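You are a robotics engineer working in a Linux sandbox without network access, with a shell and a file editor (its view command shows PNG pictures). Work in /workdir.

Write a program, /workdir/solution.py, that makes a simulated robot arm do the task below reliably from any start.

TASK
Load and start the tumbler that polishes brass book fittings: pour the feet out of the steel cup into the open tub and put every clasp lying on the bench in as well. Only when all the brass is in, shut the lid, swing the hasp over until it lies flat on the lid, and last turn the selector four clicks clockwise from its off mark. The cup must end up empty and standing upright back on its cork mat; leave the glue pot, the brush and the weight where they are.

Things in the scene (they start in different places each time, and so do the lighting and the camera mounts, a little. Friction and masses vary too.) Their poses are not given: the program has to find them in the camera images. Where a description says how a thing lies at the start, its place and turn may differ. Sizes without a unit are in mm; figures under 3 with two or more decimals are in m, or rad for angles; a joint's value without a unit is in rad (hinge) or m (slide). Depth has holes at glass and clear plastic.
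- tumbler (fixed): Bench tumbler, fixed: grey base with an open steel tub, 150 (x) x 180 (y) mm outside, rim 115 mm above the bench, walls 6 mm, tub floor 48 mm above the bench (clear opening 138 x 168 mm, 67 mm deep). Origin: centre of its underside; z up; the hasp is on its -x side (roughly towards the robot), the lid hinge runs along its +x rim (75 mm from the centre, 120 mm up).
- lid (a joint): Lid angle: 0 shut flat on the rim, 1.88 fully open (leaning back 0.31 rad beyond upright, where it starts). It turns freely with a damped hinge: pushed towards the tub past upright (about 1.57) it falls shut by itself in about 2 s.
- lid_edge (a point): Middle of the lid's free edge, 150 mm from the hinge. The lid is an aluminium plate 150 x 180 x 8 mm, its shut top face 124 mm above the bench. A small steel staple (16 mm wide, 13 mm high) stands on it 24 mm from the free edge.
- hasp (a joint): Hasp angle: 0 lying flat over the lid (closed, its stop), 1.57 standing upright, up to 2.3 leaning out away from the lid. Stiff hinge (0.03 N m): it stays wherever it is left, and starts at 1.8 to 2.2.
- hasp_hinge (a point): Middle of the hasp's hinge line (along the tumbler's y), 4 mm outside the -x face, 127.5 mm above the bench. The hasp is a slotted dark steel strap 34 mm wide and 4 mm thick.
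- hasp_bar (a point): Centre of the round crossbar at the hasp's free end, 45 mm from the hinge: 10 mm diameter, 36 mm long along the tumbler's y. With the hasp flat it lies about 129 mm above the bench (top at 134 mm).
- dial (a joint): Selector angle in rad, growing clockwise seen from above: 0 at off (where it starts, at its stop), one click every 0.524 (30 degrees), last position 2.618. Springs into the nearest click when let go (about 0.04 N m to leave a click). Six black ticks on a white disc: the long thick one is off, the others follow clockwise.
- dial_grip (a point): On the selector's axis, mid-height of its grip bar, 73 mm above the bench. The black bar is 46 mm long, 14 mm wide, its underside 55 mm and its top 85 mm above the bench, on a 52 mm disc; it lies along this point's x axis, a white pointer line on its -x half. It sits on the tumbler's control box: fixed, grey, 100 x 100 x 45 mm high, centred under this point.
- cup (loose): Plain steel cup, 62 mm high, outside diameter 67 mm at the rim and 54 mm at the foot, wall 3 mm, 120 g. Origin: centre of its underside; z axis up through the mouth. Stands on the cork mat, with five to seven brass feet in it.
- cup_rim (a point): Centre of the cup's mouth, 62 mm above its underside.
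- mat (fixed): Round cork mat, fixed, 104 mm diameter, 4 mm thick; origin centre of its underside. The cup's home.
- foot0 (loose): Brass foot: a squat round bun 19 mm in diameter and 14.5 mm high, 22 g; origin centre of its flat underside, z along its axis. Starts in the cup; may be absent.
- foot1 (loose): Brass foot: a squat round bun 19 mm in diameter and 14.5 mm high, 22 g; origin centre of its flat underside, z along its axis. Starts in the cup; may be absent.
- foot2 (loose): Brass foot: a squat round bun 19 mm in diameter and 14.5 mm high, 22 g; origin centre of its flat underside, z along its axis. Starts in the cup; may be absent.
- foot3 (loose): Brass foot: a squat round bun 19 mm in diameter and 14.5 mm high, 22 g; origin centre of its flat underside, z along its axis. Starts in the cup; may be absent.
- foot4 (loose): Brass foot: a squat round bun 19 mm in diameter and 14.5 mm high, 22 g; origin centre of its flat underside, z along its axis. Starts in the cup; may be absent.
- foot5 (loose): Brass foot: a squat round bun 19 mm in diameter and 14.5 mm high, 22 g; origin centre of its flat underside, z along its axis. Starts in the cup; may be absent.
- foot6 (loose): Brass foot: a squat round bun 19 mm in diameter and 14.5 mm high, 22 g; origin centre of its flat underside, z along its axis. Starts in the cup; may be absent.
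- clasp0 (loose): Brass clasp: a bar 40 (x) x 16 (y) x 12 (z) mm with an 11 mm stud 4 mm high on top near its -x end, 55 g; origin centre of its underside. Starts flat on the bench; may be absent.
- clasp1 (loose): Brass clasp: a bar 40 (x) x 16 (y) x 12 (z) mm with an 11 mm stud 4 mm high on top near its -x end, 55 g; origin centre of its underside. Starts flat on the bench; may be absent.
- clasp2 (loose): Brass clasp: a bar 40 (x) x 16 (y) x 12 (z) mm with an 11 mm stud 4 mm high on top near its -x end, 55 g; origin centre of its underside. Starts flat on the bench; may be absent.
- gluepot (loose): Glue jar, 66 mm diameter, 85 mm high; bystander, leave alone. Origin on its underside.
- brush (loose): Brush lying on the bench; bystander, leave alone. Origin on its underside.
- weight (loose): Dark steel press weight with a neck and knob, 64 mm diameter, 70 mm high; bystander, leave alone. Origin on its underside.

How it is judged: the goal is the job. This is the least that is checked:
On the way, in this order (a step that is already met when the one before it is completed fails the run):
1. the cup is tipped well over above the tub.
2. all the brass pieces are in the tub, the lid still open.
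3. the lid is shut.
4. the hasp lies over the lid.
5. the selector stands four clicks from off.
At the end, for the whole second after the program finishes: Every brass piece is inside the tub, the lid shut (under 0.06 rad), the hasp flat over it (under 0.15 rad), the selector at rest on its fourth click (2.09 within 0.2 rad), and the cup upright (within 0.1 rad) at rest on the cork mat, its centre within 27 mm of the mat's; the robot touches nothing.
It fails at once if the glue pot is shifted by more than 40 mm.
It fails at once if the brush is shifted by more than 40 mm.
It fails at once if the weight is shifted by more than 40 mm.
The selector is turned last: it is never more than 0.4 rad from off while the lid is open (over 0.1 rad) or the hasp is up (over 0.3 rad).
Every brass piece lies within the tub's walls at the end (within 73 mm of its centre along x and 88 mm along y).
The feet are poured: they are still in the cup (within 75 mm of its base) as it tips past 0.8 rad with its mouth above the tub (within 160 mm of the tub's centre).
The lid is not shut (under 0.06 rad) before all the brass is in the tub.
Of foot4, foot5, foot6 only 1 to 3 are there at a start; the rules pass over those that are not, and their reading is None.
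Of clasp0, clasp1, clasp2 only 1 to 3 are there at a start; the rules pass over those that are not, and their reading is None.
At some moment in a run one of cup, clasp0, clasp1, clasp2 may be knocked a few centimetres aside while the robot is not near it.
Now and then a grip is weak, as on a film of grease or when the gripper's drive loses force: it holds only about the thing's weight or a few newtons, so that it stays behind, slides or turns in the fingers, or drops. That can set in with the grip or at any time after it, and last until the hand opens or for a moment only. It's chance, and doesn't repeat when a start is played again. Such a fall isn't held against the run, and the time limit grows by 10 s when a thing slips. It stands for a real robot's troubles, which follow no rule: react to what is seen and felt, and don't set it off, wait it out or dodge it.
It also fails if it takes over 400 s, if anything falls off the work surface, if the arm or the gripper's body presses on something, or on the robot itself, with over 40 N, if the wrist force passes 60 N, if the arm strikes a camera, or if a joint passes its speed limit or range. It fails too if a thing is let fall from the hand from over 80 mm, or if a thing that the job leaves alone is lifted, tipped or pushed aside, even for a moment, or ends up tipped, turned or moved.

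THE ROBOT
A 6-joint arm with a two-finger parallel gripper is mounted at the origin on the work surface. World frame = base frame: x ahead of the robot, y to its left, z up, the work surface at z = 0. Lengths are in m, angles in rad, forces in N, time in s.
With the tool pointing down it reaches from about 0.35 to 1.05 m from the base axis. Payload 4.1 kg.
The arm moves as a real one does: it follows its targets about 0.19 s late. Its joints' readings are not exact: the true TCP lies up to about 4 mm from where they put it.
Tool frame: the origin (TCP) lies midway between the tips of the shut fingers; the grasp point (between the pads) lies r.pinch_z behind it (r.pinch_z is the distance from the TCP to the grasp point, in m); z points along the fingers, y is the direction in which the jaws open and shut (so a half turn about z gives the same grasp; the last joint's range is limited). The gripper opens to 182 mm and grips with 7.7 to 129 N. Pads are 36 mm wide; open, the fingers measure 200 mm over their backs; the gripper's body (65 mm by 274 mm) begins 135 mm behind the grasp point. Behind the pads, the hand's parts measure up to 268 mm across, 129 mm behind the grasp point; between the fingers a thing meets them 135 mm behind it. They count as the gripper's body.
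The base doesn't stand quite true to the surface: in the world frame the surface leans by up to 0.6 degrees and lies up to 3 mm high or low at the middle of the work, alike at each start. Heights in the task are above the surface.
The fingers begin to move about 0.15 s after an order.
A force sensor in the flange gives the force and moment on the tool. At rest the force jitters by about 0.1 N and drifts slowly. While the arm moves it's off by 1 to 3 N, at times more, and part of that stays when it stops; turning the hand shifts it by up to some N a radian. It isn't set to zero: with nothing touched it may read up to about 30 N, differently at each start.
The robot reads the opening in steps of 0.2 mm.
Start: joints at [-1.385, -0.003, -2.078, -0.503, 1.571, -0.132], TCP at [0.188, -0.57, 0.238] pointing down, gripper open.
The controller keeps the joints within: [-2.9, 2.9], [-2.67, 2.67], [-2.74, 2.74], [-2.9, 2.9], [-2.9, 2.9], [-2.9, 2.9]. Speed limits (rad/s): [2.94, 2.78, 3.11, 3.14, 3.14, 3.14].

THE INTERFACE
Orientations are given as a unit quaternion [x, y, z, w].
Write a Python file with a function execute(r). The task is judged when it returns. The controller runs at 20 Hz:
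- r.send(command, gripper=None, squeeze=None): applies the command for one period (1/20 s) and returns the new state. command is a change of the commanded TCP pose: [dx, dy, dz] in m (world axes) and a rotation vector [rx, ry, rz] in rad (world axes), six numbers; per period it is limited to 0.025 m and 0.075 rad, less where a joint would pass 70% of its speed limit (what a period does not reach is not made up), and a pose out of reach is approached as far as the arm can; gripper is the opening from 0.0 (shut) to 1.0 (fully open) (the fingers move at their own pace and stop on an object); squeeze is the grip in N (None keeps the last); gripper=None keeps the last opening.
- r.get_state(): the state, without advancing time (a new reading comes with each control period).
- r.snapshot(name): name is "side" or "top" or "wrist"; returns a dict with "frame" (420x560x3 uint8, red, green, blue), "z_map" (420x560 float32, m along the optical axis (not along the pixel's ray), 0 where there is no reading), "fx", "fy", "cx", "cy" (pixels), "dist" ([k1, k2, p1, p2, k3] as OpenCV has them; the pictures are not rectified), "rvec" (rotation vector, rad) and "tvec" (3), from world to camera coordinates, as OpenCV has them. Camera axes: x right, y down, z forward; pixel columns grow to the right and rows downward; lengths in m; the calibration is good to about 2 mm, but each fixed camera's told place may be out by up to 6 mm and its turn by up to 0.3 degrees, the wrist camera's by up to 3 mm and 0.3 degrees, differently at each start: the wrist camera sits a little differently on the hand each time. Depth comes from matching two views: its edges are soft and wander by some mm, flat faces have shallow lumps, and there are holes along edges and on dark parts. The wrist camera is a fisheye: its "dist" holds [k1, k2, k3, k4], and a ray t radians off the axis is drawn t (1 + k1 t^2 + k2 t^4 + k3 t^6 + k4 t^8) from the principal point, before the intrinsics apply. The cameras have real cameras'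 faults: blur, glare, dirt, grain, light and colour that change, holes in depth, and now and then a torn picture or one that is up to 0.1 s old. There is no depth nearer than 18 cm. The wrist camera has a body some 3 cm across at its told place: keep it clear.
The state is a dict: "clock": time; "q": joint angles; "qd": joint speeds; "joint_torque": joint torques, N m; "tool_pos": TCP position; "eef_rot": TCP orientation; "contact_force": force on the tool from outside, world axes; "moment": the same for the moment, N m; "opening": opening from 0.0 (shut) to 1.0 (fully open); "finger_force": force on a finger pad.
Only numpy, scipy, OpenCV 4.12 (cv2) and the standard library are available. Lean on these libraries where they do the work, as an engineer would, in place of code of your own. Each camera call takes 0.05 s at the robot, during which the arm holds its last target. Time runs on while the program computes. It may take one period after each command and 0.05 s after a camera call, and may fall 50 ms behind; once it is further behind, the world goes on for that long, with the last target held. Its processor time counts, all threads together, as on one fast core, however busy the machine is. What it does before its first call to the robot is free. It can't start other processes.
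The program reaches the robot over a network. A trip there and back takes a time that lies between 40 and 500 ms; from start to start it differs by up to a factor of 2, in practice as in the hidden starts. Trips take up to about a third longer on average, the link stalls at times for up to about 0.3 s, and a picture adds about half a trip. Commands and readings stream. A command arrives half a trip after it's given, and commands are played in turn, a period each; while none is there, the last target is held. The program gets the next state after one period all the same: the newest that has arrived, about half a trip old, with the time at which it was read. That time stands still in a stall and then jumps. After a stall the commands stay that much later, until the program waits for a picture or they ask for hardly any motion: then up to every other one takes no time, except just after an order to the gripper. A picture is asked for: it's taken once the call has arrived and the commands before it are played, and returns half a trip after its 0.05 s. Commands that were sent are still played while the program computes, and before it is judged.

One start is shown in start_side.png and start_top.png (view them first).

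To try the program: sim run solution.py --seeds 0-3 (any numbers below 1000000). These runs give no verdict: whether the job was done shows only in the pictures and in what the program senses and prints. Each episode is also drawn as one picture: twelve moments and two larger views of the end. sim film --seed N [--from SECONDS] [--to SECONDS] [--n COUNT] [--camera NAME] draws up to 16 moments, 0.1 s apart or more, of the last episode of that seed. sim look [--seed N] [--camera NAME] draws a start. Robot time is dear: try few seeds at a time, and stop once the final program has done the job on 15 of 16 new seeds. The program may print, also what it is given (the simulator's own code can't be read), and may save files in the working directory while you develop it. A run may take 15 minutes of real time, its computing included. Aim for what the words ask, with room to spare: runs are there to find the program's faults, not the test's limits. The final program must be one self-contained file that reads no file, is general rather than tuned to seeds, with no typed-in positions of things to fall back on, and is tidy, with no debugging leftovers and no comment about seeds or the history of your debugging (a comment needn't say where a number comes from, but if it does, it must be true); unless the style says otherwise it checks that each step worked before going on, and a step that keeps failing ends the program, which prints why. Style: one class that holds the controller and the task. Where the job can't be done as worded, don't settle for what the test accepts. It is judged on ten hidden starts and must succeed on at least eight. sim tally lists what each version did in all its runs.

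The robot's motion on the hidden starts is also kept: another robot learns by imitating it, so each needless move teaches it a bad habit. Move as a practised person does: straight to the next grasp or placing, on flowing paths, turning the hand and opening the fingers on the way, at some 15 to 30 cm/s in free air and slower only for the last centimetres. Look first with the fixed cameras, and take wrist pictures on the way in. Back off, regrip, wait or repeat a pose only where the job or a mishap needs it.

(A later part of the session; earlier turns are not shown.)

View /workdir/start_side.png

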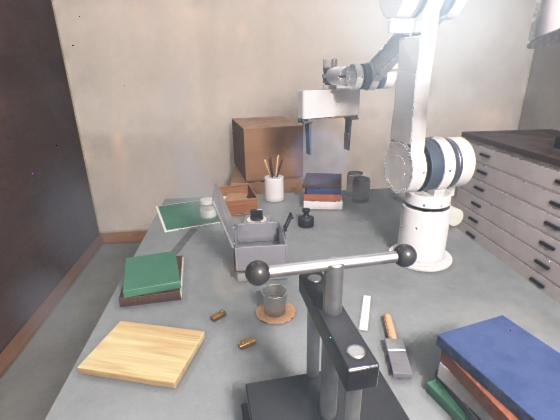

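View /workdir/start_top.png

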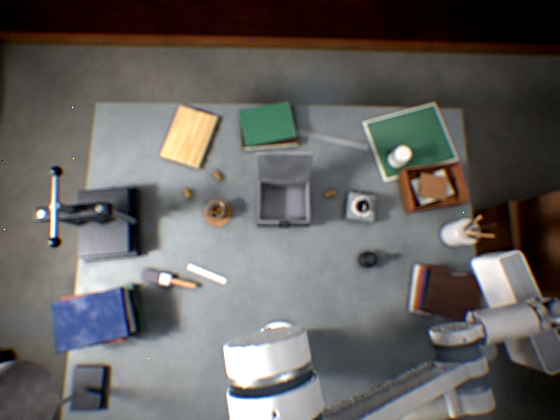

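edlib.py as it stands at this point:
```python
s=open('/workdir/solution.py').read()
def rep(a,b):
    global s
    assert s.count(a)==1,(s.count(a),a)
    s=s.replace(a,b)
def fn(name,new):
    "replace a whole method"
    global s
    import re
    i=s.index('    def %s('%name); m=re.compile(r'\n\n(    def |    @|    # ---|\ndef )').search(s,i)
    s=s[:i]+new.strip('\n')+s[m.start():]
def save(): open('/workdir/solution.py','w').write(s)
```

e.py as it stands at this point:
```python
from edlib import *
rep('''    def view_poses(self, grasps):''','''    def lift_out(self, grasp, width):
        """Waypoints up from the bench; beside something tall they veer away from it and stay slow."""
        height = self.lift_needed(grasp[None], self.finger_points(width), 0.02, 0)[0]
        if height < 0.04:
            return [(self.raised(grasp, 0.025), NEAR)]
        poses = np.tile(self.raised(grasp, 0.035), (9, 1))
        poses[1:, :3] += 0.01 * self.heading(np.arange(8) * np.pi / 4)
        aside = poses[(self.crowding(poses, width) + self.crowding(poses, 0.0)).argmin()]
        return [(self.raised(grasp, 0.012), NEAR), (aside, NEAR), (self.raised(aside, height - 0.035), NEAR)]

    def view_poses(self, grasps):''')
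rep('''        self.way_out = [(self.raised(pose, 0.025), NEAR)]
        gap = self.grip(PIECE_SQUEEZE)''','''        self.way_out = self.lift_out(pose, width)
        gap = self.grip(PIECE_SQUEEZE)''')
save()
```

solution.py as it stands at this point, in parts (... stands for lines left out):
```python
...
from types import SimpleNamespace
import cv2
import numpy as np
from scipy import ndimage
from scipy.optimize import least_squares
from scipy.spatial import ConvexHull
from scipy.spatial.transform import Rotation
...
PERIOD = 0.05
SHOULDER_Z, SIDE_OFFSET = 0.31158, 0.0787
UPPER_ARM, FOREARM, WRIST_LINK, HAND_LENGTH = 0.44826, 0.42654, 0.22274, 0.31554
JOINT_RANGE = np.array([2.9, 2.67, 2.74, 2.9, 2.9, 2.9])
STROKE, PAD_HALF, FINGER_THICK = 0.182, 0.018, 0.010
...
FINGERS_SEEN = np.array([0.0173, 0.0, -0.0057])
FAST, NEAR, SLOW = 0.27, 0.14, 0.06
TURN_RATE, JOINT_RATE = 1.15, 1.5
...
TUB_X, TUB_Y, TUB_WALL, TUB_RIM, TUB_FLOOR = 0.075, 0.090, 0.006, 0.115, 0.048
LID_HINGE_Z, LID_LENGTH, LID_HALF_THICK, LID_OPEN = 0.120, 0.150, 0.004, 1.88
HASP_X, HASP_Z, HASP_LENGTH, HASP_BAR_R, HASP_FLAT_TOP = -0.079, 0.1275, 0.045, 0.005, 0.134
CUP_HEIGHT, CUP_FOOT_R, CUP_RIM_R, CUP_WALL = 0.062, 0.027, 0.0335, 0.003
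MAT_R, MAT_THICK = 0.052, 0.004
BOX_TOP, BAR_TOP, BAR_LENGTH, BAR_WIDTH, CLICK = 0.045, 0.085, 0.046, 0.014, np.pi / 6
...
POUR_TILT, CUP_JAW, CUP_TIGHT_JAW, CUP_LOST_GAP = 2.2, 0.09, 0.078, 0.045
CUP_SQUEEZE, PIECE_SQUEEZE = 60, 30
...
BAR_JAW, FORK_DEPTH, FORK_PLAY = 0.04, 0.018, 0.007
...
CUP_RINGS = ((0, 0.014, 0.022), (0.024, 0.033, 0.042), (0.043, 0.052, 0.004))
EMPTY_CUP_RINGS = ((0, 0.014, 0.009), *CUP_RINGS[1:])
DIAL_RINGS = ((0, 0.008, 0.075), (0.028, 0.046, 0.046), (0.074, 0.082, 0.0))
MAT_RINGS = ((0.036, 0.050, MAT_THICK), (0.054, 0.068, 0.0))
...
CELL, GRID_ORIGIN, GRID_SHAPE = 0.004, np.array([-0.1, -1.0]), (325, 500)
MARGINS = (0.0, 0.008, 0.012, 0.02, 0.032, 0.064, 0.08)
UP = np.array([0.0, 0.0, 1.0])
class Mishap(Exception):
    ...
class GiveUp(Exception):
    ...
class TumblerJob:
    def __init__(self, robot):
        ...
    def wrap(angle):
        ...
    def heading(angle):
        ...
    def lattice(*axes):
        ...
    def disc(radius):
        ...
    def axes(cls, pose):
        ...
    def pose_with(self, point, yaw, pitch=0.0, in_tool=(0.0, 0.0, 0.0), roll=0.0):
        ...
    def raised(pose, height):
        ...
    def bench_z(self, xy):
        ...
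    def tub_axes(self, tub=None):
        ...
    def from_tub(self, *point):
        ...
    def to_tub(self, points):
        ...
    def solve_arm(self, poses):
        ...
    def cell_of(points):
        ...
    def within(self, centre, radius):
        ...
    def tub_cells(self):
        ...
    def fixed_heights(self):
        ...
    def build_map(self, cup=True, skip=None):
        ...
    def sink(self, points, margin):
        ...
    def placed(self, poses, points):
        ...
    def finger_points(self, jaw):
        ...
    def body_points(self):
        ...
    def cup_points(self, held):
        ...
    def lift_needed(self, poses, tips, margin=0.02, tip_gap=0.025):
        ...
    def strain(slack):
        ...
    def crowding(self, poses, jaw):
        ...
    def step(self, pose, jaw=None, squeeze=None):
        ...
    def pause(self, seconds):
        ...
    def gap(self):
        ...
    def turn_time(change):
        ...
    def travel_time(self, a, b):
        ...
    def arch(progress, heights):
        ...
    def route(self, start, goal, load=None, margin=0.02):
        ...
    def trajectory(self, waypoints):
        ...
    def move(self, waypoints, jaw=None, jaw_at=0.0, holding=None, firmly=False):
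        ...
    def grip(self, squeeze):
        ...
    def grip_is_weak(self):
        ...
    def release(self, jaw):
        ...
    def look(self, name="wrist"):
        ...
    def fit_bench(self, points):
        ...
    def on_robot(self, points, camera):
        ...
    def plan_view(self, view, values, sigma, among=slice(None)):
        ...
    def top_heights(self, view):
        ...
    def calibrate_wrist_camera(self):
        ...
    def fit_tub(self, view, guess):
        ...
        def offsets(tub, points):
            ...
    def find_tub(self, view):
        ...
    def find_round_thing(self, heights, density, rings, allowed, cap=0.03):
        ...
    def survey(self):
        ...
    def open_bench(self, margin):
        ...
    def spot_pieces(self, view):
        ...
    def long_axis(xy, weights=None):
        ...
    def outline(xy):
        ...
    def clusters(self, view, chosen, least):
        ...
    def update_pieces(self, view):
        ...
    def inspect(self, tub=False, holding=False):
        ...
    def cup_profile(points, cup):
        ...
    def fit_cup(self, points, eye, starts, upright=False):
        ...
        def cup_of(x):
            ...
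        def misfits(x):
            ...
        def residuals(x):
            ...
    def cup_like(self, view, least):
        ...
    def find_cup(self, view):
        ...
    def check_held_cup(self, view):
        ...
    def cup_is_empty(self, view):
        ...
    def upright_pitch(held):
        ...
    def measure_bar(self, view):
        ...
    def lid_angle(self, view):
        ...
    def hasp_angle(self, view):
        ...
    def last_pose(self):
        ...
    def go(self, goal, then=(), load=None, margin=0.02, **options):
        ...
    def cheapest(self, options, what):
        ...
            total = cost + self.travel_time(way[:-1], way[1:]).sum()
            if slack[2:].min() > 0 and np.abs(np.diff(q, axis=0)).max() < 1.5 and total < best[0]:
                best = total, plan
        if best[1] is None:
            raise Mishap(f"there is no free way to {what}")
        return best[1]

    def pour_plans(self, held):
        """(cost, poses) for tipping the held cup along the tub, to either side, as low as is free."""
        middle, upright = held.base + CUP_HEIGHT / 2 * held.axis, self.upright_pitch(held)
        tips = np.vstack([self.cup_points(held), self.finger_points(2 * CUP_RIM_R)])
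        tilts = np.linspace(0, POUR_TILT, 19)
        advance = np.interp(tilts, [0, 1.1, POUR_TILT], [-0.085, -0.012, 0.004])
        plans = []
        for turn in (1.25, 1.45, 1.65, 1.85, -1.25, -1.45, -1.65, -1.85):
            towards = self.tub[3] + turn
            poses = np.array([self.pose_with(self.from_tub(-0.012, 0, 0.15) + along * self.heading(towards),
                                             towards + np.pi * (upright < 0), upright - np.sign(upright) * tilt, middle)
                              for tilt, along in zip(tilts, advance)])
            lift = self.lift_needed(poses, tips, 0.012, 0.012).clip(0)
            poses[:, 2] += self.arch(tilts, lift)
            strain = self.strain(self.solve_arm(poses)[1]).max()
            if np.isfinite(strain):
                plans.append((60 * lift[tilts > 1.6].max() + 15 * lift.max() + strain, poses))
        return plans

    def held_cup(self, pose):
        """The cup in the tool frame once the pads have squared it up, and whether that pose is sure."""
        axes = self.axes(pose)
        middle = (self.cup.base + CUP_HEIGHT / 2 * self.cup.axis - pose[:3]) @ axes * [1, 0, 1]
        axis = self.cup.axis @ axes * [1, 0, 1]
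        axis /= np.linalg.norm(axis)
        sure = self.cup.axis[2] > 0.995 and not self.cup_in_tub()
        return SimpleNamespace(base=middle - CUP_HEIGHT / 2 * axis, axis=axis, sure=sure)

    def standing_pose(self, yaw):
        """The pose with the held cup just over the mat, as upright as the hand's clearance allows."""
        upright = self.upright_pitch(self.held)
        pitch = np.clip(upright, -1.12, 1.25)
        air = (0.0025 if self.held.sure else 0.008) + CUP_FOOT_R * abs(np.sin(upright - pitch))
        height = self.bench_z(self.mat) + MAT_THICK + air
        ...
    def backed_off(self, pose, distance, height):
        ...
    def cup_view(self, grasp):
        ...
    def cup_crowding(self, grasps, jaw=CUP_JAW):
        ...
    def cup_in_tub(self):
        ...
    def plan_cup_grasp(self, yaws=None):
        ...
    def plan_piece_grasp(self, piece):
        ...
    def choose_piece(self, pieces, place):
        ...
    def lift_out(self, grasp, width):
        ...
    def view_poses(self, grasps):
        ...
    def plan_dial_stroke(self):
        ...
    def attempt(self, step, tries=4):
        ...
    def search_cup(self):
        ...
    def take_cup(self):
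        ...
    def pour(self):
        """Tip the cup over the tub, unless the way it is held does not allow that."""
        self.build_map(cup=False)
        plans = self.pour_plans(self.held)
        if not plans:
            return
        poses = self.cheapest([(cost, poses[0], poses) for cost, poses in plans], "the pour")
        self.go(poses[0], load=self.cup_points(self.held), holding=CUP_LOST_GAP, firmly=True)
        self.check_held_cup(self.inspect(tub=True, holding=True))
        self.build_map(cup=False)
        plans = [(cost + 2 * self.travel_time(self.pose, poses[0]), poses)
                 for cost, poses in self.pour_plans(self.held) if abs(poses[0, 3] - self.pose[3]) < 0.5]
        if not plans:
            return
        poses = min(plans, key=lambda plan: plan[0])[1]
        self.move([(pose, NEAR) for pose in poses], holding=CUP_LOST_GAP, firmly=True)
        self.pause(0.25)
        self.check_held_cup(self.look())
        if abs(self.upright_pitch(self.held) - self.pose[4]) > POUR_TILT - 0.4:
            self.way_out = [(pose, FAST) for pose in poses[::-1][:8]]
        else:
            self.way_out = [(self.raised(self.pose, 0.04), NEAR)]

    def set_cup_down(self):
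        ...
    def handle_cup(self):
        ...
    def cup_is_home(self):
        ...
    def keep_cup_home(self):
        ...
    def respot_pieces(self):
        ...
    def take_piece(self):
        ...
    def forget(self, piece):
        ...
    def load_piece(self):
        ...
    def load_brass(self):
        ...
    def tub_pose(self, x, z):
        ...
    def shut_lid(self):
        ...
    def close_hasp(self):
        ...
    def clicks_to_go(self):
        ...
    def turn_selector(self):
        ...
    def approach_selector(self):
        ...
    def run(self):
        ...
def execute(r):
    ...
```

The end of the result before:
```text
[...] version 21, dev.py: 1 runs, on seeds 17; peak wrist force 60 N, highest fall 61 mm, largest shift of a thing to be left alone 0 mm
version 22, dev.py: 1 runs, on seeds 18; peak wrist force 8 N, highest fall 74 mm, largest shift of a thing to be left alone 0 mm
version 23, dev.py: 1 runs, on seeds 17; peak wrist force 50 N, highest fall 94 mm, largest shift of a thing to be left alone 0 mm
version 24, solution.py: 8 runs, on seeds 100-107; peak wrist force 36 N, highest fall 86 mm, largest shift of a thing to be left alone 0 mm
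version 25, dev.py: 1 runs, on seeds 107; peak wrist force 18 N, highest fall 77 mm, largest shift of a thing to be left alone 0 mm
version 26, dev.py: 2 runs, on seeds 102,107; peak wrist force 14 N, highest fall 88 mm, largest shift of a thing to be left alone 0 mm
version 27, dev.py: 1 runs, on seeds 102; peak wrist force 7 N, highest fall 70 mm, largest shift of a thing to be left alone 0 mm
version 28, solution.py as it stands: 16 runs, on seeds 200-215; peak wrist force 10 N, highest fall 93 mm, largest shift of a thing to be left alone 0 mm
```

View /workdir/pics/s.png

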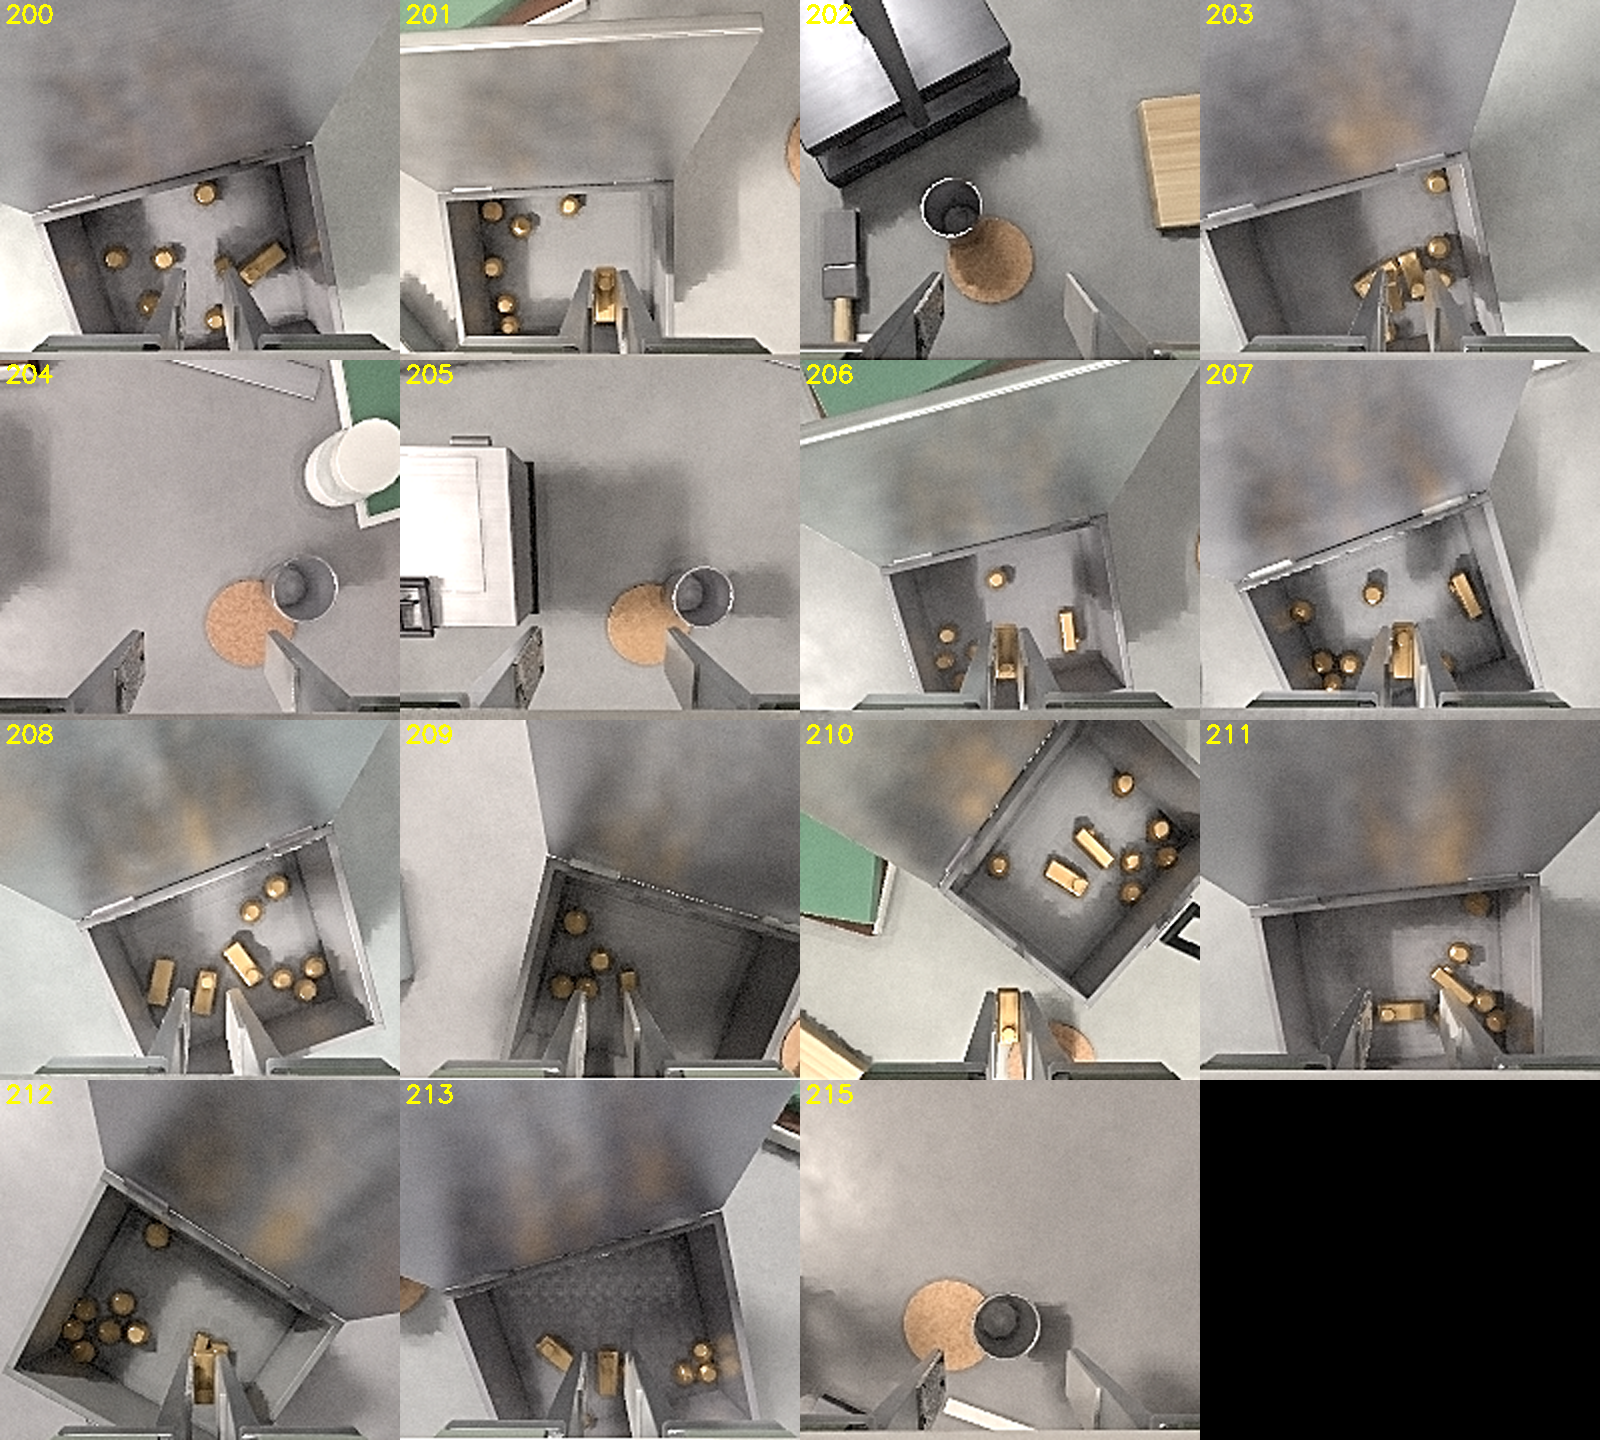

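```bash
cd /workdir && sim tally | cut -c1-220; sim tally -h; sim run -h
```

```text
versions 1-16: 57 runs
version 17, devF.py: 1 runs, on seeds 2; peak wrist force 8 N, highest fall 72 mm, largest shift of a thing to be left alone 0 mm
version 18, devB.py: 1 runs, on seeds 14; peak wrist force 9 N, highest fall 67 mm, largest shift of a thing to be left alone 0 mm
version 19, devC.py: 1 runs, on seeds 9; peak wrist force 20 N, highest fall 118 mm, largest shift of a thing to be left alone 0 mm
version 20, devD.py: 1 runs, on seeds 7; peak wrist force 8 N, highest fall 72 mm, largest shift of a thing to be left alone 0 mm
version 21, dev.py: 1 runs, on seeds 17; peak wrist force 60 N, highest fall 61 mm, largest shift of a thing to be left alone 0 mm
version 22, dev.py: 1 runs, on seeds 18; peak wrist force 8 N, highest fall 74 mm, largest shift of a thing to be left alone 0 mm
version 23, dev.py: 1 runs, on seeds 17; peak wrist force 50 N, highest fall 94 mm, largest shift of a thing to be left alone 0 mm
version 24, solution.py: 8 runs, on seeds 100-107; peak wrist force 36 N, highest fall 86 mm, largest shift of a thing to be left alone 0 mm
version 25, dev.py: 1 runs, on seeds 107; peak wrist force 18 N, highest fall 77 mm, largest shift of a thing to be left alone 0 mm
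version 26, dev.py: 2 runs, on seeds 102,107; peak wrist force 14 N, highest fall 88 mm, largest shift of a thing to be left alone 0 mm
version 27, dev.py: 1 runs, on seeds 102; peak wrist force 7 N, highest fall 70 mm, largest shift of a thing to be left alone 0 mm
version 28, solution.py as it stands: 16 runs, on seeds 200-215; peak wrist force 10 N, highest fall 93 mm, largest shift of a thing to be left alone 0 mm
usage: sim tally [-h] [program]

positional arguments:
  program

options:
  -h, --help  show this help message and exit
usage: sim run [-h] [--seeds SEEDS] [--film] program

positional arguments:
  program

options:
  -h, --help     show this help message and exit
  --seeds SEEDS
  --film
```

```bash
cd /workdir && cat t1.py t2.py; ls data | head -80 | tr '\n' ' '
```

```text
from v import *
import solution as S, time,sys
np.set_printoptions(precision=3,suppress=True,linewidth=170)
class Fake:
    pinch_z=.0115
    def __init__(s,d):s.d=d
    def get_state(s):return s.d['s']
    def snapshot(s,n):return s.d[n][0]
    def send(s,*a,**k):return s.d['s']
if __name__=='__main__':
  log,pics=pickle.load(open('data/k.pkl','rb'))
  for p in pics[:8]:
    j=S.TumblerJob(Fake(p));print(j.solve_arm(j.pose[None])[0][0]-p['s']['q'])
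  out=[]
  for i,f in enumerate(fs):
    j=S.TumblerJob(Fake(pickle.load(open(f,'rb'))));t=time.process_time()
    try:j.survey()
    except S.Mishap as e:print(i,e);out.append(out[-1]*0);continue
    t1=time.process_time();j.build_map();print(i,'tub',j.tub,'cup',j.cup.base,'dial',j.dial,len(j.pieces),j.offset['top'],round(t1-t,2),round(time.process_time()-t1,3))
    H=j.map[0.0];im=cv2.applyColorMap((np.sqrt(np.clip(H/.4,0,1))*255).astype(np.uint8),cv2.COLORMAP_TURBO)
    for p in j.pieces:cv2.circle(im,tuple(int(a) for a in j.cell_of(p.at)[::-1]),8,(255,255,255))
    cv2.circle(im,tuple(int(a) for a in j.cell_of(j.dial)[::-1]),35,(0,255,255))
    out.append(im[270:20:-1,::-1])
  cv2.imwrite('pics/c.png',np.vstack([np.hstack(out[i:i+4]) for i in range(0,24,4)]))
from t1 import *
import io,contextlib
for i,f in enumerate(fs):
    j=S.TumblerJob(Fake(pickle.load(open(f,'rb'))));o=io.StringIO()
    with contextlib.redirect_stdout(o):
      try:
        j.survey();t=time.process_time();p,v,_=j.plan_cup_grasp();t=time.process_time()-t
        held=j.held_cup(p);j.pose=p;j.build_map(cup=False);pl=j.cheapest([(c,q[0],q) for c,q in j.pour_plans(held)],'pour')
        res=[len(j.pieces),'cup',p[[0,1,3,4]],round(t,2),'pour',round(pl[0,3]-j.tub[3],2),pl[[0,6,12,-1],2]]
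        j.pose=j.tub_pose(-.03,.29)
        for pc in j.pieces:
            a=j.plan_piece_grasp(pc);res+=[(round(a[0][4].item(),1),a[2])]
        j.lid_open=False;a=j.plan_dial_stroke();res+=['dial',round((a[0,3]-a[-1,3])/S.CLICK),a[0,5]]
      except S.Mishap as e:res=[e]
    print(i,*res,[l.split()[-1] for l in o.getvalue().splitlines() if 'plan' in l])
k.pkl p0_863.pkl p1_860.pkl p2_864.pkl p3_859.pkl p4_2869.pkl p5_2865.pkl p6_2922.pkl p7_3409.pkl pp_10035.pkl pp_10149.pkl pp_7379.pkl pp_7380.pkl pp_7382.pkl pp_7387.pkl pp_8211.pkl pp_8214.pkl pp_8217.pkl pp_8273.pkl pp_8975.pkl pp_9097.pkl pp_9100.pkl pp_9125.pkl pp_9743.pkl pp_9981.pkl r_510_69.pkl r_511_68.pkl r_511_69.pkl r_521_95.pkl r_521_96.pkl r_522_-102.pkl r_524_-91.pkl r_526_113.pkl r_528_-110.pkl r_544_3.pkl r_544_5.pkl r_546_137.pkl r_549_52.pkl r_549_75.pkl r_551_-73.pkl r_552_74.pkl r_552_75.pkl r_556_-29.pkl r_557_-77.pkl r_559_-71.pkl r_563_3.pkl r_567_-55.pkl r_570_67.pkl r_595_-18.pkl r_596_-17.pkl r_596_-18.pkl r_597_-88.pkl r_598_-87.pkl r_599_-49.pkl r_599_46.pkl r_600_-47.pkl r_600_4.pkl
```

```bash
cd /workdir && cat > t9.py <<'EOF'
from t1 import *
from solution import *
j=S.TumblerJob(Fake(pickle.load(open(fs[0],'rb'))));j.survey();p,v,_=j.plan_cup_grasp();print(j.tub)
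j.clutter*=0;j.pieces=[];j.build_map(cup=False)
for pitch in (-1.05,1.05,0.75):
  held=j.held_cup(j.pose_with(j.cup.base+.031*UP,0.,pitch,(0,0,-j.r.pinch_z)))
  middle, upright = held.base + CUP_HEIGHT / 2 * held.axis, j.upright_pitch(held)
  tips = np.vstack([j.cup_points(held), j.finger_points(2 * CUP_RIM_R)])
  print('pitch',pitch)
  for turn in (1.65,1.9,2.1,2.3,2.5,2.7):
    row=[]
    for tilt in (0,.4,.8,1.1,1.3,1.5,1.7,1.95,2.2):
      towards=j.tub[3]+turn
      xy=j.lattice(np.arange(-.03,.031,.005),np.arange(-.09,.041,.01))
      poses=np.array([j.pose_with(j.from_tub(x,y,.118-.031*np.cos(tilt)),towards+np.pi*(upright<0),upright-np.sign(upright)*tilt,middle) for x,y in xy])
      l=j.lift_needed(poses,tips,.012,.012).clip(0)+.01*np.hypot(*xy.T);k=l.argmin()
      row.append('%3.0f(%3.0f,%3.0f)'%(118+l[k]*1000,*xy[k]*1000))
    print(turn,*row)
EOF
OMP_NUM_THREADS=1 python3 t9.py
```

```text
[ 0.527  0.099  0.001 -0.219]
pitch -1.05
1.65 144(-10,-20) 183(  5,-40) 174( 10,-50) 164(  0, -0) 161(-10, 30) 161(-20, 40) 151(-20, 40) 118(  0, 20) 118(  0, -0)
1.9 189(-10,-50) 184( 15,-60) 182(  0, -0) 163(-15,-40) 151(-30,-90) 147(-20,-90) 118(-10, 10) 118(  0, -0) 118(  0, -0)
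2.1 189(  0,-70) 194( 10,-80) 182(  0, -0) 161(-15,-20) 151(-15,-30) 118(  0, 20) 118(  0, -0) 118(  0, -0) 118(  0, -0)
2.3 189(  0,-90) 203( 15,-80) 182(  0, -0) 155(-15, 30) 118( -5, 10) 118( 10, -0) 118(  0, 20) 118( 10, 10) 118( 10, 10)
2.5 228( 10,-90) 217( 15,-90) 162(-20, 40) 118(  0, 10) 118(  0, -0) 118( 10, 10) 126(  5, -0) 118( 15, 20) 118( 15, 20)
2.7 270(  5,-80) 223( 15,-20) 151(-15, 20) 118(  0, -0) 118(  0, -0) 118( 10, -0) 126(  0,-10) 136( -5,-40) 138(  5, 40)
pitch 1.05
1.65 144(-10,-20) 183(  5,-40) 174( 10,-50) 164(  0, -0) 161(-10, 30) 161(-20, 40) 151(-20, 40) 118(  0, 20) 118(  0, -0)
1.9 189(-10,-50) 184( 15,-60) 182(  0, -0) 163(-15,-40) 151(-30,-90) 147(-20,-90) 118(-10, 10) 118(  0, -0) 118(  0, -0)
2.1 189(  0,-70) 194( 10,-80) 182(  0, -0) 161(-15,-20) 151(-15,-30) 118(  0, 20) 118(  0, -0) 118(  0, -0) 118(  0, -0)
2.3 189(  0,-90) 203( 15,-80) 182(  0, -0) 155(-15, 30) 118( -5, 10) 118( 10, -0) 118(  0, 20) 118( 10, 10) 118( 10, 10)
2.5 228( 10,-90) 217( 15,-90) 162(-20, 40) 118(  0, 10) 118(  0, -0) 118( 10, 10) 126(  5, -0) 118( 15, 20) 118( 15, 20)
2.7 270(  5,-80) 223( 15,-20) 151(-15, 20) 118(  0, -0) 118(  0, -0) 118( 10, -0) 126(  0,-10) 136( -5,-40) 138(  5, 40)
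pitch 0.75
1.65 189(-30,-50) 184(  5,-50) 172(  0, -0) 171(-10, 20) 159(-15, 30) 118(-10, 30) 118(  0, 10) 118(  0, -0) 118(  0, -0)
1.9 189(-30,-90) 188( -5,-70) 170(-20,-40) 159(-20, 40) 140( 10, 30) 118(  0, -0) 118(  0, -0) 118(  0, -0) 118( 10, -0)
2.1 192(  5,-80) 195( 10,-90) 168(-15,-20) 135(-10, 20) 118(  0, -0) 118(  5, -0) 118(  0, -0) 118(  5, -0) 120(  0, -0)
2.3 214(  5,-70) 196( 15,-20) 162(-15, 30) 118(  5, 10) 118(  5, 10) 118(  0, 20) 118( 10, 10) 118( 10, 10) 120( 10, 10)
2.5 226( 10,-80) 196( 20,-20) 123( -5, 10) 118(  5, -0) 132( 10,-20) 132( 15, 20) 130( 15, 20) 121( 15, 20) 128(  5, 30)
2.7 236( 10,-10) 167(-20, 30) 123(  0, -0) 118(  5, -0) 118( 15, -0) 133( 15,-30) 144( -5,-40) 140( 10, 40) 200(-30, 40)
```

```bash
cd /workdir && cat > e.py <<'EOF'
from edlib import *
fn('pour_plans','''
    def pour_plans(self, held):
        """(cost, poses) for tipping the held cup into the tub, to either side, as low as is free.

        The hand's wide body would meet the open lid, so it swings towards a near corner of
        the tub as it tips. That lets the cup's lip dip below the rim before the feet slide.
        """
        middle, upright = held.base + CUP_HEIGHT / 2 * held.axis, self.upright_pitch(held)
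        tips = np.vstack([self.cup_points(held), self.finger_points(2 * CUP_RIM_R)])
        tilts = np.linspace(0, POUR_TILT, 19)
        centres = np.column_stack([np.interp(tilts, [1.3, POUR_TILT], [-0.008, 0.008]),
                                   np.interp(tilts, [0, 1.3], [-0.085, 0.008]),
                                   np.interp(tilts, [0.6, 1.4, POUR_TILT], [0.15, 0.12, 0.144])])
        plans = []
        for side in (1, -1):
            for first, last in ((1.3, 2.2), (1.3, 2.45), (1.75, 2.2), (1.75, 2.45), (1.65, 1.9)):
                yaws = self.tub[3] + side * np.interp(tilts, [0, 1.2], [first, last]) + np.pi * (upright < 0)
                poses = np.array([self.pose_with(self.from_tub(x, side * y, z), yaw,
                                                 upright - np.sign(upright) * tilt, middle)
                                  for (x, y, z), yaw, tilt in zip(centres, yaws, tilts)])
                lift = self.lift_needed(poses, tips, 0.012, 0.012).clip(0)
                # Sink and rise no more steeply than the arm can follow.
                lift = (lift - 0.13 * np.abs(tilts - tilts[:, None])).max(1)
                poses[:, 2] += lift
                strain, extra_fall = self.strain(self.solve_arm(poses)[1]).max(), lift[tilts > 1.4].max()
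                if np.isfinite(strain):
                    plans.append((strain + 15 * lift.max() + 100 * extra_fall + 1e4 * extra_fall ** 2, poses))
        return plans
''')
rep("self.way_out = [(pose, FAST) for pose in poses[::-1][:8]]","self.way_out = [(pose, NEAR) for pose in poses[::-1][:12]]")
save()
EOF
python3 e.py; cat > t10.py <<'EOF'
from t1 import *
from solution import *
import glob
np.set_printoptions(precision=2)
def lid_gap(j,poses):
    B=j.lattice([-.033,0,.033],np.linspace(-.137,.137,28),np.linspace(-.141,-.265,13))
    P=j.to_tub(j.placed(poses,np.vstack([B,j.body_points()]))) -[TUB_X,0,LID_HINGE_Z]
    a=np.array([-np.cos(LID_OPEN),0,np.sin(LID_OPEN)]);n=np.array([np.sin(LID_OPEN),0,np.cos(LID_OPEN)])
    L=np.stack([np.abs(P@a-.075)-.075,np.abs(P[...,1])-.09,np.abs(P@n)-.004],-1).clip(0)
    H=np.stack([np.abs(P[...,0]+.075+.096)-.017,np.abs(P[...,1])-.018,P[...,2]+.12-.177],-1).clip(0)
    return np.linalg.norm(L,axis=-1).min(1),np.linalg.norm(H,axis=-1).min(1)
if __name__=='__main__':
  for i,f in enumerate(fs):
    j=S.TumblerJob(Fake(pickle.load(open(f,'rb'))))
    j.survey();t=time.process_time();p,v,_=j.plan_cup_grasp();t=time.process_time()-t
    held=j.held_cup(p);j.pose=p;j.build_map(cup=False)
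    try: pl=j.cheapest([(c,q[0],q) for c,q in j.pour_plans(held)],'pour')
    except Mishap: print(i,p,'none');continue
    mouth=j.to_tub(j.placed(pl,(held.base+.062*held.axis)[None])[:,0])[:,2]
    print(i,p[3:5],'t%.2f'%t,pl[[0,-1],3]-j.tub[3],(mouth[[0,3,6,8,9,10,11,12,13,14,16,18]]*1000).astype(int),[int(g.min()*1000) for g in lid_gap(j,pl)],'slack %.2f'%j.solve_arm(pl)[1].min())
EOF
OMP_NUM_THREADS=1 python3 t10.py
```

```text
0 [ 0.26 -1.05] t0.13 [-1.39 -0.94] [188 205 187 168 160 155 145 146 147 149 125 125] [13, 43] slack 0.90
1 [2.09 0.75] t0.19 [1.65 1.9 ] [188 184 170 175 169 157 158 138 125 124 125 125] [11, 62] slack 1.13
2 [-1.31  0.75] t0.20 [-1.65 -1.9 ] [189 186 171 175 169 157 158 138 125 124 125 125] [13, 62] slack 0.70
3 [ 1.05 -0.9 ] t0.20 [1.49 1.24] [189 185 177 167 169 164 152 152 136 124 125 125] [12, 63] slack 0.40
4 [-1.05 -1.05] t0.18 [-1.49 -1.24] [188 184 187 167 164 160 160 153 149 151 125 125] [12, 67] slack 1.28
5 [-1.57 -0.75] t0.19 [-1.49 -1.24] [188 185 170 175 169 157 158 138 125 124 125 125] [12, 62] slack 0.31
6 [0.79 0.75] t0.20 [1.65 1.9 ] [188 186 171 176 170 157 158 139 125 124 125 125] [13, 62] slack 0.60
7 [1.83 0.75] t0.19 [1.65 1.9 ] [188 185 171 176 170 178 158 139 125 124 125 125] [12, 62] slack 0.99
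8 [1.83 0.75] t0.20 [1.65 1.9 ] [188 184 170 175 169 157 158 138 125 124 125 125] [12, 62] slack 1.21
9 [-1.83  0.75] t0.20 [-1.65 -1.9 ] [189 186 171 175 169 156 157 138 125 124 125 125] [13, 62] slack 0.59
10 [-1.83  0.75] t0.19 [-1.65 -1.9 ] [189 186 171 175 169 157 157 138 125 124 125 125] [13, 62] slack 0.97
11 [-2.36  0.75] t0.21 [-1.65 -1.9 ] [189 186 171 175 169 156 157 137 125 124 125 125] [13, 62] slack 1.20
12 [-2.62  0.75] t0.21 [-1.65 -1.9 ] [189 186 171 175 169 157 158 138 125 124 125 125] [13, 62] slack 1.26
13 [ 0.79 -1.05] t0.21 [-1.49 -1.24] [188 184 186 167 163 160 160 148 148 132 125 125] [12, 65] slack 1.41
14 [-0.52 -0.75] t0.19 [1.49 1.24] [189 186 171 175 168 156 157 137 125 124 125 125] [13, 62] slack 0.10
15 [-0.26 -0.75] t0.20 [1.49 1.24] [189 186 171 175 169 156 157 138 125 124 125 125] [13, 62] slack 0.38
16 [-2.36  0.75] t0.19 [-1.65 -1.9 ] [189 186 171 175 169 157 155 136 125 124 125 125] [13, 62] slack 0.83
17 [ 1.05 -1.05] t0.19 [1.49 1.24] [189 185 187 167 162 159 159 147 147 144 125 125] [12, 67] slack 0.87
18 [-0.26 -0.75] t0.20 [1.49 1.24] [189 186 171 175 169 157 158 138 125 124 125 125] [13, 62] slack 0.14
19 [-1.05 -0.9 ] t0.20 [1.49 1.24] [189 195 178 167 170 164 152 152 136 124 125 125] [12, 63] slack 0.75
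20 [1.83 0.75] t0.17 [1.65 1.9 ] [188 185 170 176 170 157 159 139 125 124 125 125] [12, 62] slack 0.02
21 [-1.83  0.75] t0.20 [-1.65 -1.9 ] [189 186 171 175 170 178 157 138 125 124 125 125] [13, 62] slack 0.06
22 [ 0.   -1.05] t0.20 [1.49 1.24] [189 184 187 167 163 160 160 148 148 132 125 125] [13, 65] slack 0.88
23 [-0.79 -1.05] t0.20 [1.49 1.24] [189 185 188 168 163 159 159 148 148 146 125 125] [12, 67] slack 1.38
```

```bash
cd /workdir && cat > t11.py <<'EOF'
from t10 import *
for i in (1,4,9,13,20):
  j=S.TumblerJob(Fake(pickle.load(open(fs[i],'rb'))));j.survey();j.build_map(cup=False);print(i,j.tub)
  for pitch in (-1.05,1.05,.75):
   for side in (1,-1):
    for last in (2.2,2.45):
      held=j.held_cup(j.pose_with(j.cup.base+.031*UP,0.,pitch,(0,0,-j.r.pinch_z)))
      middle, upright = held.base + CUP_HEIGHT / 2 * held.axis, j.upright_pitch(held)
      tilts=np.array([1.1,1.3,1.5,1.7,1.95,2.2])
      poses=np.array([j.pose_with(j.from_tub(0,0,.125-.031*np.cos(t)),j.tub[3]+side*last+np.pi*(upright<0),upright-np.sign(upright)*t,middle) for t in tilts])
      q,s,_=j.solve_arm(poses);print('  ',pitch,side*last,s,q[2],q[-1])
EOF
OMP_NUM_THREADS=1 python3 t11.py
```

```text
1 [ 0.52 -0.1   0.   -0.72]
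   -1.05 2.2 [1.61 1.57 1.6  1.7  1.93 1.11] [-0.09  0.16 -2.4  -0.99  1.12  1.57] [ 0.17  0.32 -2.24 -0.47  0.49  2.15]
   -1.05 2.45 [1.56 1.31 1.15 1.07 1.06 0.8 ] [-0.1   0.19 -2.49 -1.24  1.14  1.28] [ 0.19  0.5  -2.49 -1.36  0.42  1.64]
   -1.05 -2.2 [ 1.44  0.73  0.16 -0.74 -2.69 -3.91] [-0.51  0.28 -2.69 -1.74  1.87 -0.69] [-0.84  1.35 -2.57 -3.17  2.5  -0.64]
   -1.05 -2.45 [ 1.42  0.66  0.08 -1.6  -3.62 -4.73] [-0.44  0.35 -2.7  -1.9   1.75 -0.38] [-0.67  1.43 -2.5  -3.42  2.15 -0.3 ]
   1.05 2.2 [1.61 1.57 1.6  1.7  1.93 1.11] [-0.09  0.16 -2.4  -0.99  1.12 -1.57] [ 0.17  0.32 -2.24 -0.47  0.49 -0.99]
   1.05 2.45 [1.56 1.31 1.15 1.07 1.06 0.8 ] [-0.1   0.19 -2.49 -1.24  1.14 -1.86] [ 0.19  0.5  -2.49 -1.36  0.42 -1.5 ]
   1.05 -2.2 [ 1.44  0.73  0.16 -0.74 -2.69 -3.91] [-0.51  0.28 -2.69 -1.74  1.87  2.46] [-0.84  1.35 -2.57 -3.17  2.5   2.51]
   1.05 -2.45 [ 0.31  0.47  0.08 -1.6  -3.62 -4.73] [-0.44  0.35 -2.7  -1.9   1.75  2.76] [-0.67  1.43 -2.5  -3.42  2.15  2.84]
   0.75 2.2 [1.55 1.62 1.75 1.78 0.95 0.34] [ 0.05  0.26 -2.37 -0.93  0.83 -1.39] [ 0.21  0.49 -1.93  0.33  0.32 -0.37]
   0.75 2.45 [ 1.2   1.08  1.05  1.08  0.57 -0.54] [ 0.05  0.35 -2.51 -1.4   0.83 -1.72] [ 0.24  0.47 -2.4  -0.74  0.14 -1.  ]
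   0.75 -2.2 [ 0.41 -0.08 -1.72 -3.07 -4.1  -4.83] [-0.66  0.8  -2.75 -2.51  2.12  2.42] [-0.92  1.55 -2.18 -3.45  2.7   2.88]
   0.75 -2.45 [ 0.33 -0.78 -2.63 -3.95 -4.88 -5.43] [-0.54  0.95 -2.73 -2.79  1.91  2.75] [-0.74  1.59 -2.19 -3.63  2.28  3.04]
4 [ 0.54  0.14 -0.   -0.08]
   -1.05 2.2 [1.91 1.7  1.57 1.51 1.53 0.81] [ 0.33  0.24 -2.41 -1.17  1.13  1.34] [ 0.61  0.49 -2.39 -1.18  0.42  1.72]
   -1.05 2.45 [ 1.86  1.46  1.18  1.02  0.35 -0.59] [ 0.31  0.28 -2.48 -1.41  1.18  1.04] [ 0.6   0.89 -2.44 -2.18  0.46  1.11]
   -1.05 -2.2 [ 1.8   1.17  0.65  0.29 -1.11 -2.39] [-0.09  0.27 -2.59 -1.56  1.93 -0.9 ] [-0.42  1.13 -2.58 -2.72  2.63 -0.93]
   -1.05 -2.45 [ 1.77  1.05  0.48 -0.75 -2.61 -3.84] [-0.04  0.34 -2.62 -1.76  1.84 -0.6 ] [-0.32  1.31 -2.48 -3.15  2.39 -0.5 ]
   1.05 2.2 [1.91 1.7  1.57 1.51 1.53 0.81] [ 0.33  0.24 -2.41 -1.17  1.13 -1.8 ] [ 0.61  0.49 -2.39 -1.18  0.42 -1.43]
   1.05 2.45 [ 1.86  1.46  1.18  1.02  0.35 -0.59] [ 0.31  0.28 -2.48 -1.41  1.18 -2.1 ] [ 0.6   0.89 -2.44 -2.18  0.46 -2.03]
   1.05 -2.2 [ 1.8   1.17  0.65  0.29 -1.11 -2.39] [-0.09  0.27 -2.59 -1.56  1.93  2.24] [-0.42  1.13 -2.58 -2.72  2.63  2.21]
   1.05 -2.45 [ 1.28  1.05  0.48 -0.75 -2.61 -3.84] [-0.04  0.34 -2.62 -1.76  1.84  2.54] [-0.32  1.31 -2.48 -3.15  2.39  2.64]
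   0.75 2.2 [ 1.6   1.52  1.5   1.55  0.59 -0.46] [ 0.47  0.37 -2.42 -1.29  0.82 -1.67] [ 0.65  0.47 -2.25 -0.44  0.16 -0.86]
   0.75 2.45 [ 1.29  1.08  0.77  0.08 -0.85 -2.35] [ 0.45  0.52 -2.52 -1.77  0.87 -2.02] [ 0.65  1.33 -2.06 -2.71  0.19 -2.47]
   0.75 -2.2 [ 0.88  0.45 -0.36 -1.49 -2.65 -3.8 ] [-0.24  0.61 -2.67 -2.11  2.23  2.17] [-0.48  1.47 -2.16 -3.14  2.88  2.67]
   0.75 -2.45 [ 0.73 -0.09 -1.66 -2.97 -4.04 -4.77] [-0.17  0.81 -2.68 -2.5   2.07  2.52] [-0.39  1.52 -2.13 -3.43  2.56  2.96]
9 [0.56 0.06 0.   0.09]
   -1.05 2.2 [ 1.88  1.44  1.12  0.94 -0.14 -1.23] [ 0.16  0.29 -2.5  -1.46  1.19  0.96] [ 0.44  0.97 -2.42 -2.37  0.5   0.96]
   -1.05 2.45 [ 1.84  1.25  0.83 -0.19 -1.71 -2.89] [ 0.11  0.34 -2.55 -1.67  1.28  0.66] [ 0.37  1.17 -2.37 -2.87  0.72  0.54]
   -1.05 -2.2 [1.88 1.44 1.08 0.8  0.58 0.52] [-0.28  0.18 -2.5  -1.24  2.   -1.28] [-0.59  0.45 -2.62 -1.39  2.72 -1.68]
   -1.05 -2.45 [ 1.84  1.25  0.75  0.39 -0.5  -1.71] [-0.25  0.24 -2.57 -1.48  1.95 -0.98] [-0.57  1.02 -2.61 -2.51  2.67 -1.07]
   1.05 2.2 [ 1.88  1.44  1.12  0.94 -0.14 -1.23] [ 0.16  0.29 -2.5  -1.46  1.19 -2.18] [ 0.44  0.97 -2.42 -2.37  0.5  -2.18]
   1.05 2.45 [ 1.57  1.25  0.83 -0.19 -1.71 -2.89] [ 0.11  0.34 -2.55 -1.67  1.28 -2.48] [ 0.37  1.17 -2.37 -2.87  0.72 -2.6 ]
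   1.05 -2.2 [1.88 1.44 1.08 0.8  0.58 0.52] [-0.28  0.18 -2.5  -1.24  2.    1.86] [-0.59  0.45 -2.62 -1.39  2.72  1.46]
   1.05 -2.45 [ 1.84  1.25  0.75  0.39 -0.5  -1.71] [-0.25  0.24 -2.57 -1.48  1.95  2.16] [-0.57  1.02 -2.61 -2.51  2.67  2.07]
   0.75 2.2 [ 1.24  1.    0.4  -0.44 -1.51 -2.88] [ 0.3   0.55 -2.53 -1.88  0.9  -2.12] [ 0.49  1.37 -1.99 -2.87  0.26 -2.66]
   0.75 2.45 [ 1.    0.34 -0.93 -2.05 -3.11 -3.97] [ 0.23  0.71 -2.58 -2.28  1.04 -2.46] [ 0.42  1.43 -1.99 -3.19  0.56 -2.95]
   0.75 -2.2 [ 1.23  0.91  0.68  0.56  0.54 -0.53] [-0.43  0.31 -2.58 -1.43  2.32  1.72] [-0.64  0.36 -2.51 -0.61  2.99  0.88]
   0.75 -2.45 [ 0.96  0.54  0.14 -0.86 -1.99 -3.3 ] [-0.4   0.53 -2.66 -1.96  2.25  2.08] [-0.63  1.42 -2.23 -2.99  2.94  2.49]
13 [ 0.56  0.    0.   -0.38]
   -1.05 2.2 [1.93 1.77 1.69 1.66 1.72 0.86] [ 0.1   0.22 -2.38 -1.1   1.13  1.41] [ 0.37  0.41 -2.34 -0.93  0.44  1.85]
   -1.05 2.45 [1.88 1.53 1.27 1.12 0.89 0.15] [ 0.08  0.25 -2.47 -1.34  1.16  1.11] [ 0.37  0.78 -2.46 -1.95  0.44  1.25]
   -1.05 -2.2 [ 1.81  1.14  0.6   0.15 -1.49 -2.82] [-0.32  0.26 -2.6  -1.59  1.91 -0.83] [-0.64  1.18 -2.56 -2.85  2.59 -0.81]
   -1.05 -2.45 [ 1.78  1.04  0.46 -0.88 -2.8  -4.03] [-0.26  0.33 -2.63 -1.77  1.81 -0.53] [-0.53  1.32 -2.48 -3.21  2.32 -0.43]
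   1.05 2.2 [1.93 1.77 1.69 1.66 1.72 0.86] [ 0.1   0.22 -2.38 -1.1   1.13 -1.74] [ 0.37  0.41 -2.34 -0.93  0.44 -1.29]
   1.05 2.45 [1.88 1.53 1.27 1.12 0.89 0.15] [ 0.08  0.25 -2.47 -1.34  1.16 -2.03] [ 0.37  0.78 -2.46 -1.95  0.44 -1.89]
   1.05 -2.2 [ 1.81  1.14  0.6   0.15 -1.49 -2.82] [-0.32  0.26 -2.6  -1.59  1.91  2.31] [-0.64  1.18 -2.56 -2.85  2.59  2.33]
   1.05 -2.45 [ 0.98  1.04  0.46 -0.88 -2.8  -4.03] [-0.26  0.33 -2.63 -1.77  1.81  2.61] [-0.53  1.32 -2.48 -3.21  2.32  2.72]
   0.75 2.2 [ 1.7   1.65  1.66  1.67  0.66 -0.26] [ 0.24  0.33 -2.39 -1.16  0.82 -1.59] [ 0.41  0.45 -2.11 -0.07  0.2  -0.64]
   0.75 2.45 [ 1.37  1.17  1.09  0.65 -0.08 -1.51] [ 0.22  0.46 -2.5  -1.64  0.86 -1.94] [ 0.41  1.22 -2.19 -2.45  0.15 -2.19]
   0.75 -2.2 [ 0.84  0.39 -0.65 -1.88 -3.08 -4.11] [-0.47  0.64 -2.68 -2.19  2.19  2.26] [-0.71  1.47 -2.15 -3.23  2.82  2.77]
   0.75 -2.45 [ 0.71 -0.18 -1.82 -3.16 -4.23 -4.91] [-0.38  0.81 -2.68 -2.55  2.02  2.6 ] [-0.59  1.52 -2.15 -3.47  2.46  2.99]
20 [ 0.6   0.01 -0.   -0.18]
   -1.05 2.2 [2.35 2.04 1.81 1.68 1.32 0.73] [ 0.08  0.33 -2.36 -1.29  1.15  1.17] [ 0.34  0.76 -2.35 -1.78  0.43  1.31]
   -1.05 2.45 [ 2.31  1.82  1.47  0.71 -0.48 -1.64] [ 0.05  0.37 -2.43 -1.51  1.22  0.87] [ 0.31  1.05 -2.31 -2.49  0.57  0.78]
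   -1.05 -2.2 [ 2.29  1.73  1.27  0.94  0.14 -0.91] [-0.32  0.3  -2.47 -1.42  1.97 -1.04] [-0.61  0.92 -2.52 -2.27  2.68 -1.13]
   -1.05 -2.45 [ 2.26  1.58  1.04  0.01 -1.57 -2.87] [-0.28  0.36 -2.51 -1.62  1.89 -0.75] [-0.56  1.19 -2.43 -2.86  2.5  -0.64]
   1.05 2.2 [2.35 2.04 1.81 1.68 1.32 0.73] [ 0.08  0.33 -2.36 -1.29  1.15 -1.98] [ 0.34  0.76 -2.35 -1.78  0.43 -1.83]
   1.05 2.45 [ 2.31  1.82  1.47  0.71 -0.48 -1.64] [ 0.05  0.37 -2.43 -1.51  1.22 -2.27] [ 0.31  1.05 -2.31 -2.49  0.57 -2.36]
   1.05 -2.2 [ 2.29  1.73  1.27  0.94  0.14 -0.91] [-0.32  0.3  -2.47 -1.42  1.97  2.1 ] [-0.61  0.92 -2.52 -2.27  2.68  2.01]
   1.05 -2.45 [ 1.95  1.58  1.04  0.01 -1.57 -2.87] [-0.28  0.36 -2.51 -1.62  1.89  2.4 ] [-0.56  1.19 -2.43 -2.86  2.5   2.5 ]
   0.75 2.2 [ 1.9   1.73  1.56  1.12  0.54 -0.72] [ 0.22  0.5  -2.39 -1.53  0.85 -1.89] [ 0.39  1.16 -2.15 -2.22  0.14 -2.06]
   0.75 2.45 [ 1.62  1.08  0.14 -0.79 -1.9  -3.08] [ 0.18  0.64 -2.46 -1.96  0.94 -2.24] [ 0.36  1.4  -1.87 -2.92  0.36 -2.82]
   0.75 -2.2 [ 1.48  1.08  0.64 -0.17 -1.19 -2.65] [-0.46  0.52 -2.55 -1.81  2.27  2.02] [-0.67  1.36 -2.17 -2.8   2.96  2.42]
   0.75 -2.45 [ 1.28  0.53 -0.74 -1.93 -3.11 -4.06] [-0.41  0.7  -2.58 -2.22  2.15  2.37] [-0.62  1.46 -2.04 -3.22  2.69  2.89]
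```

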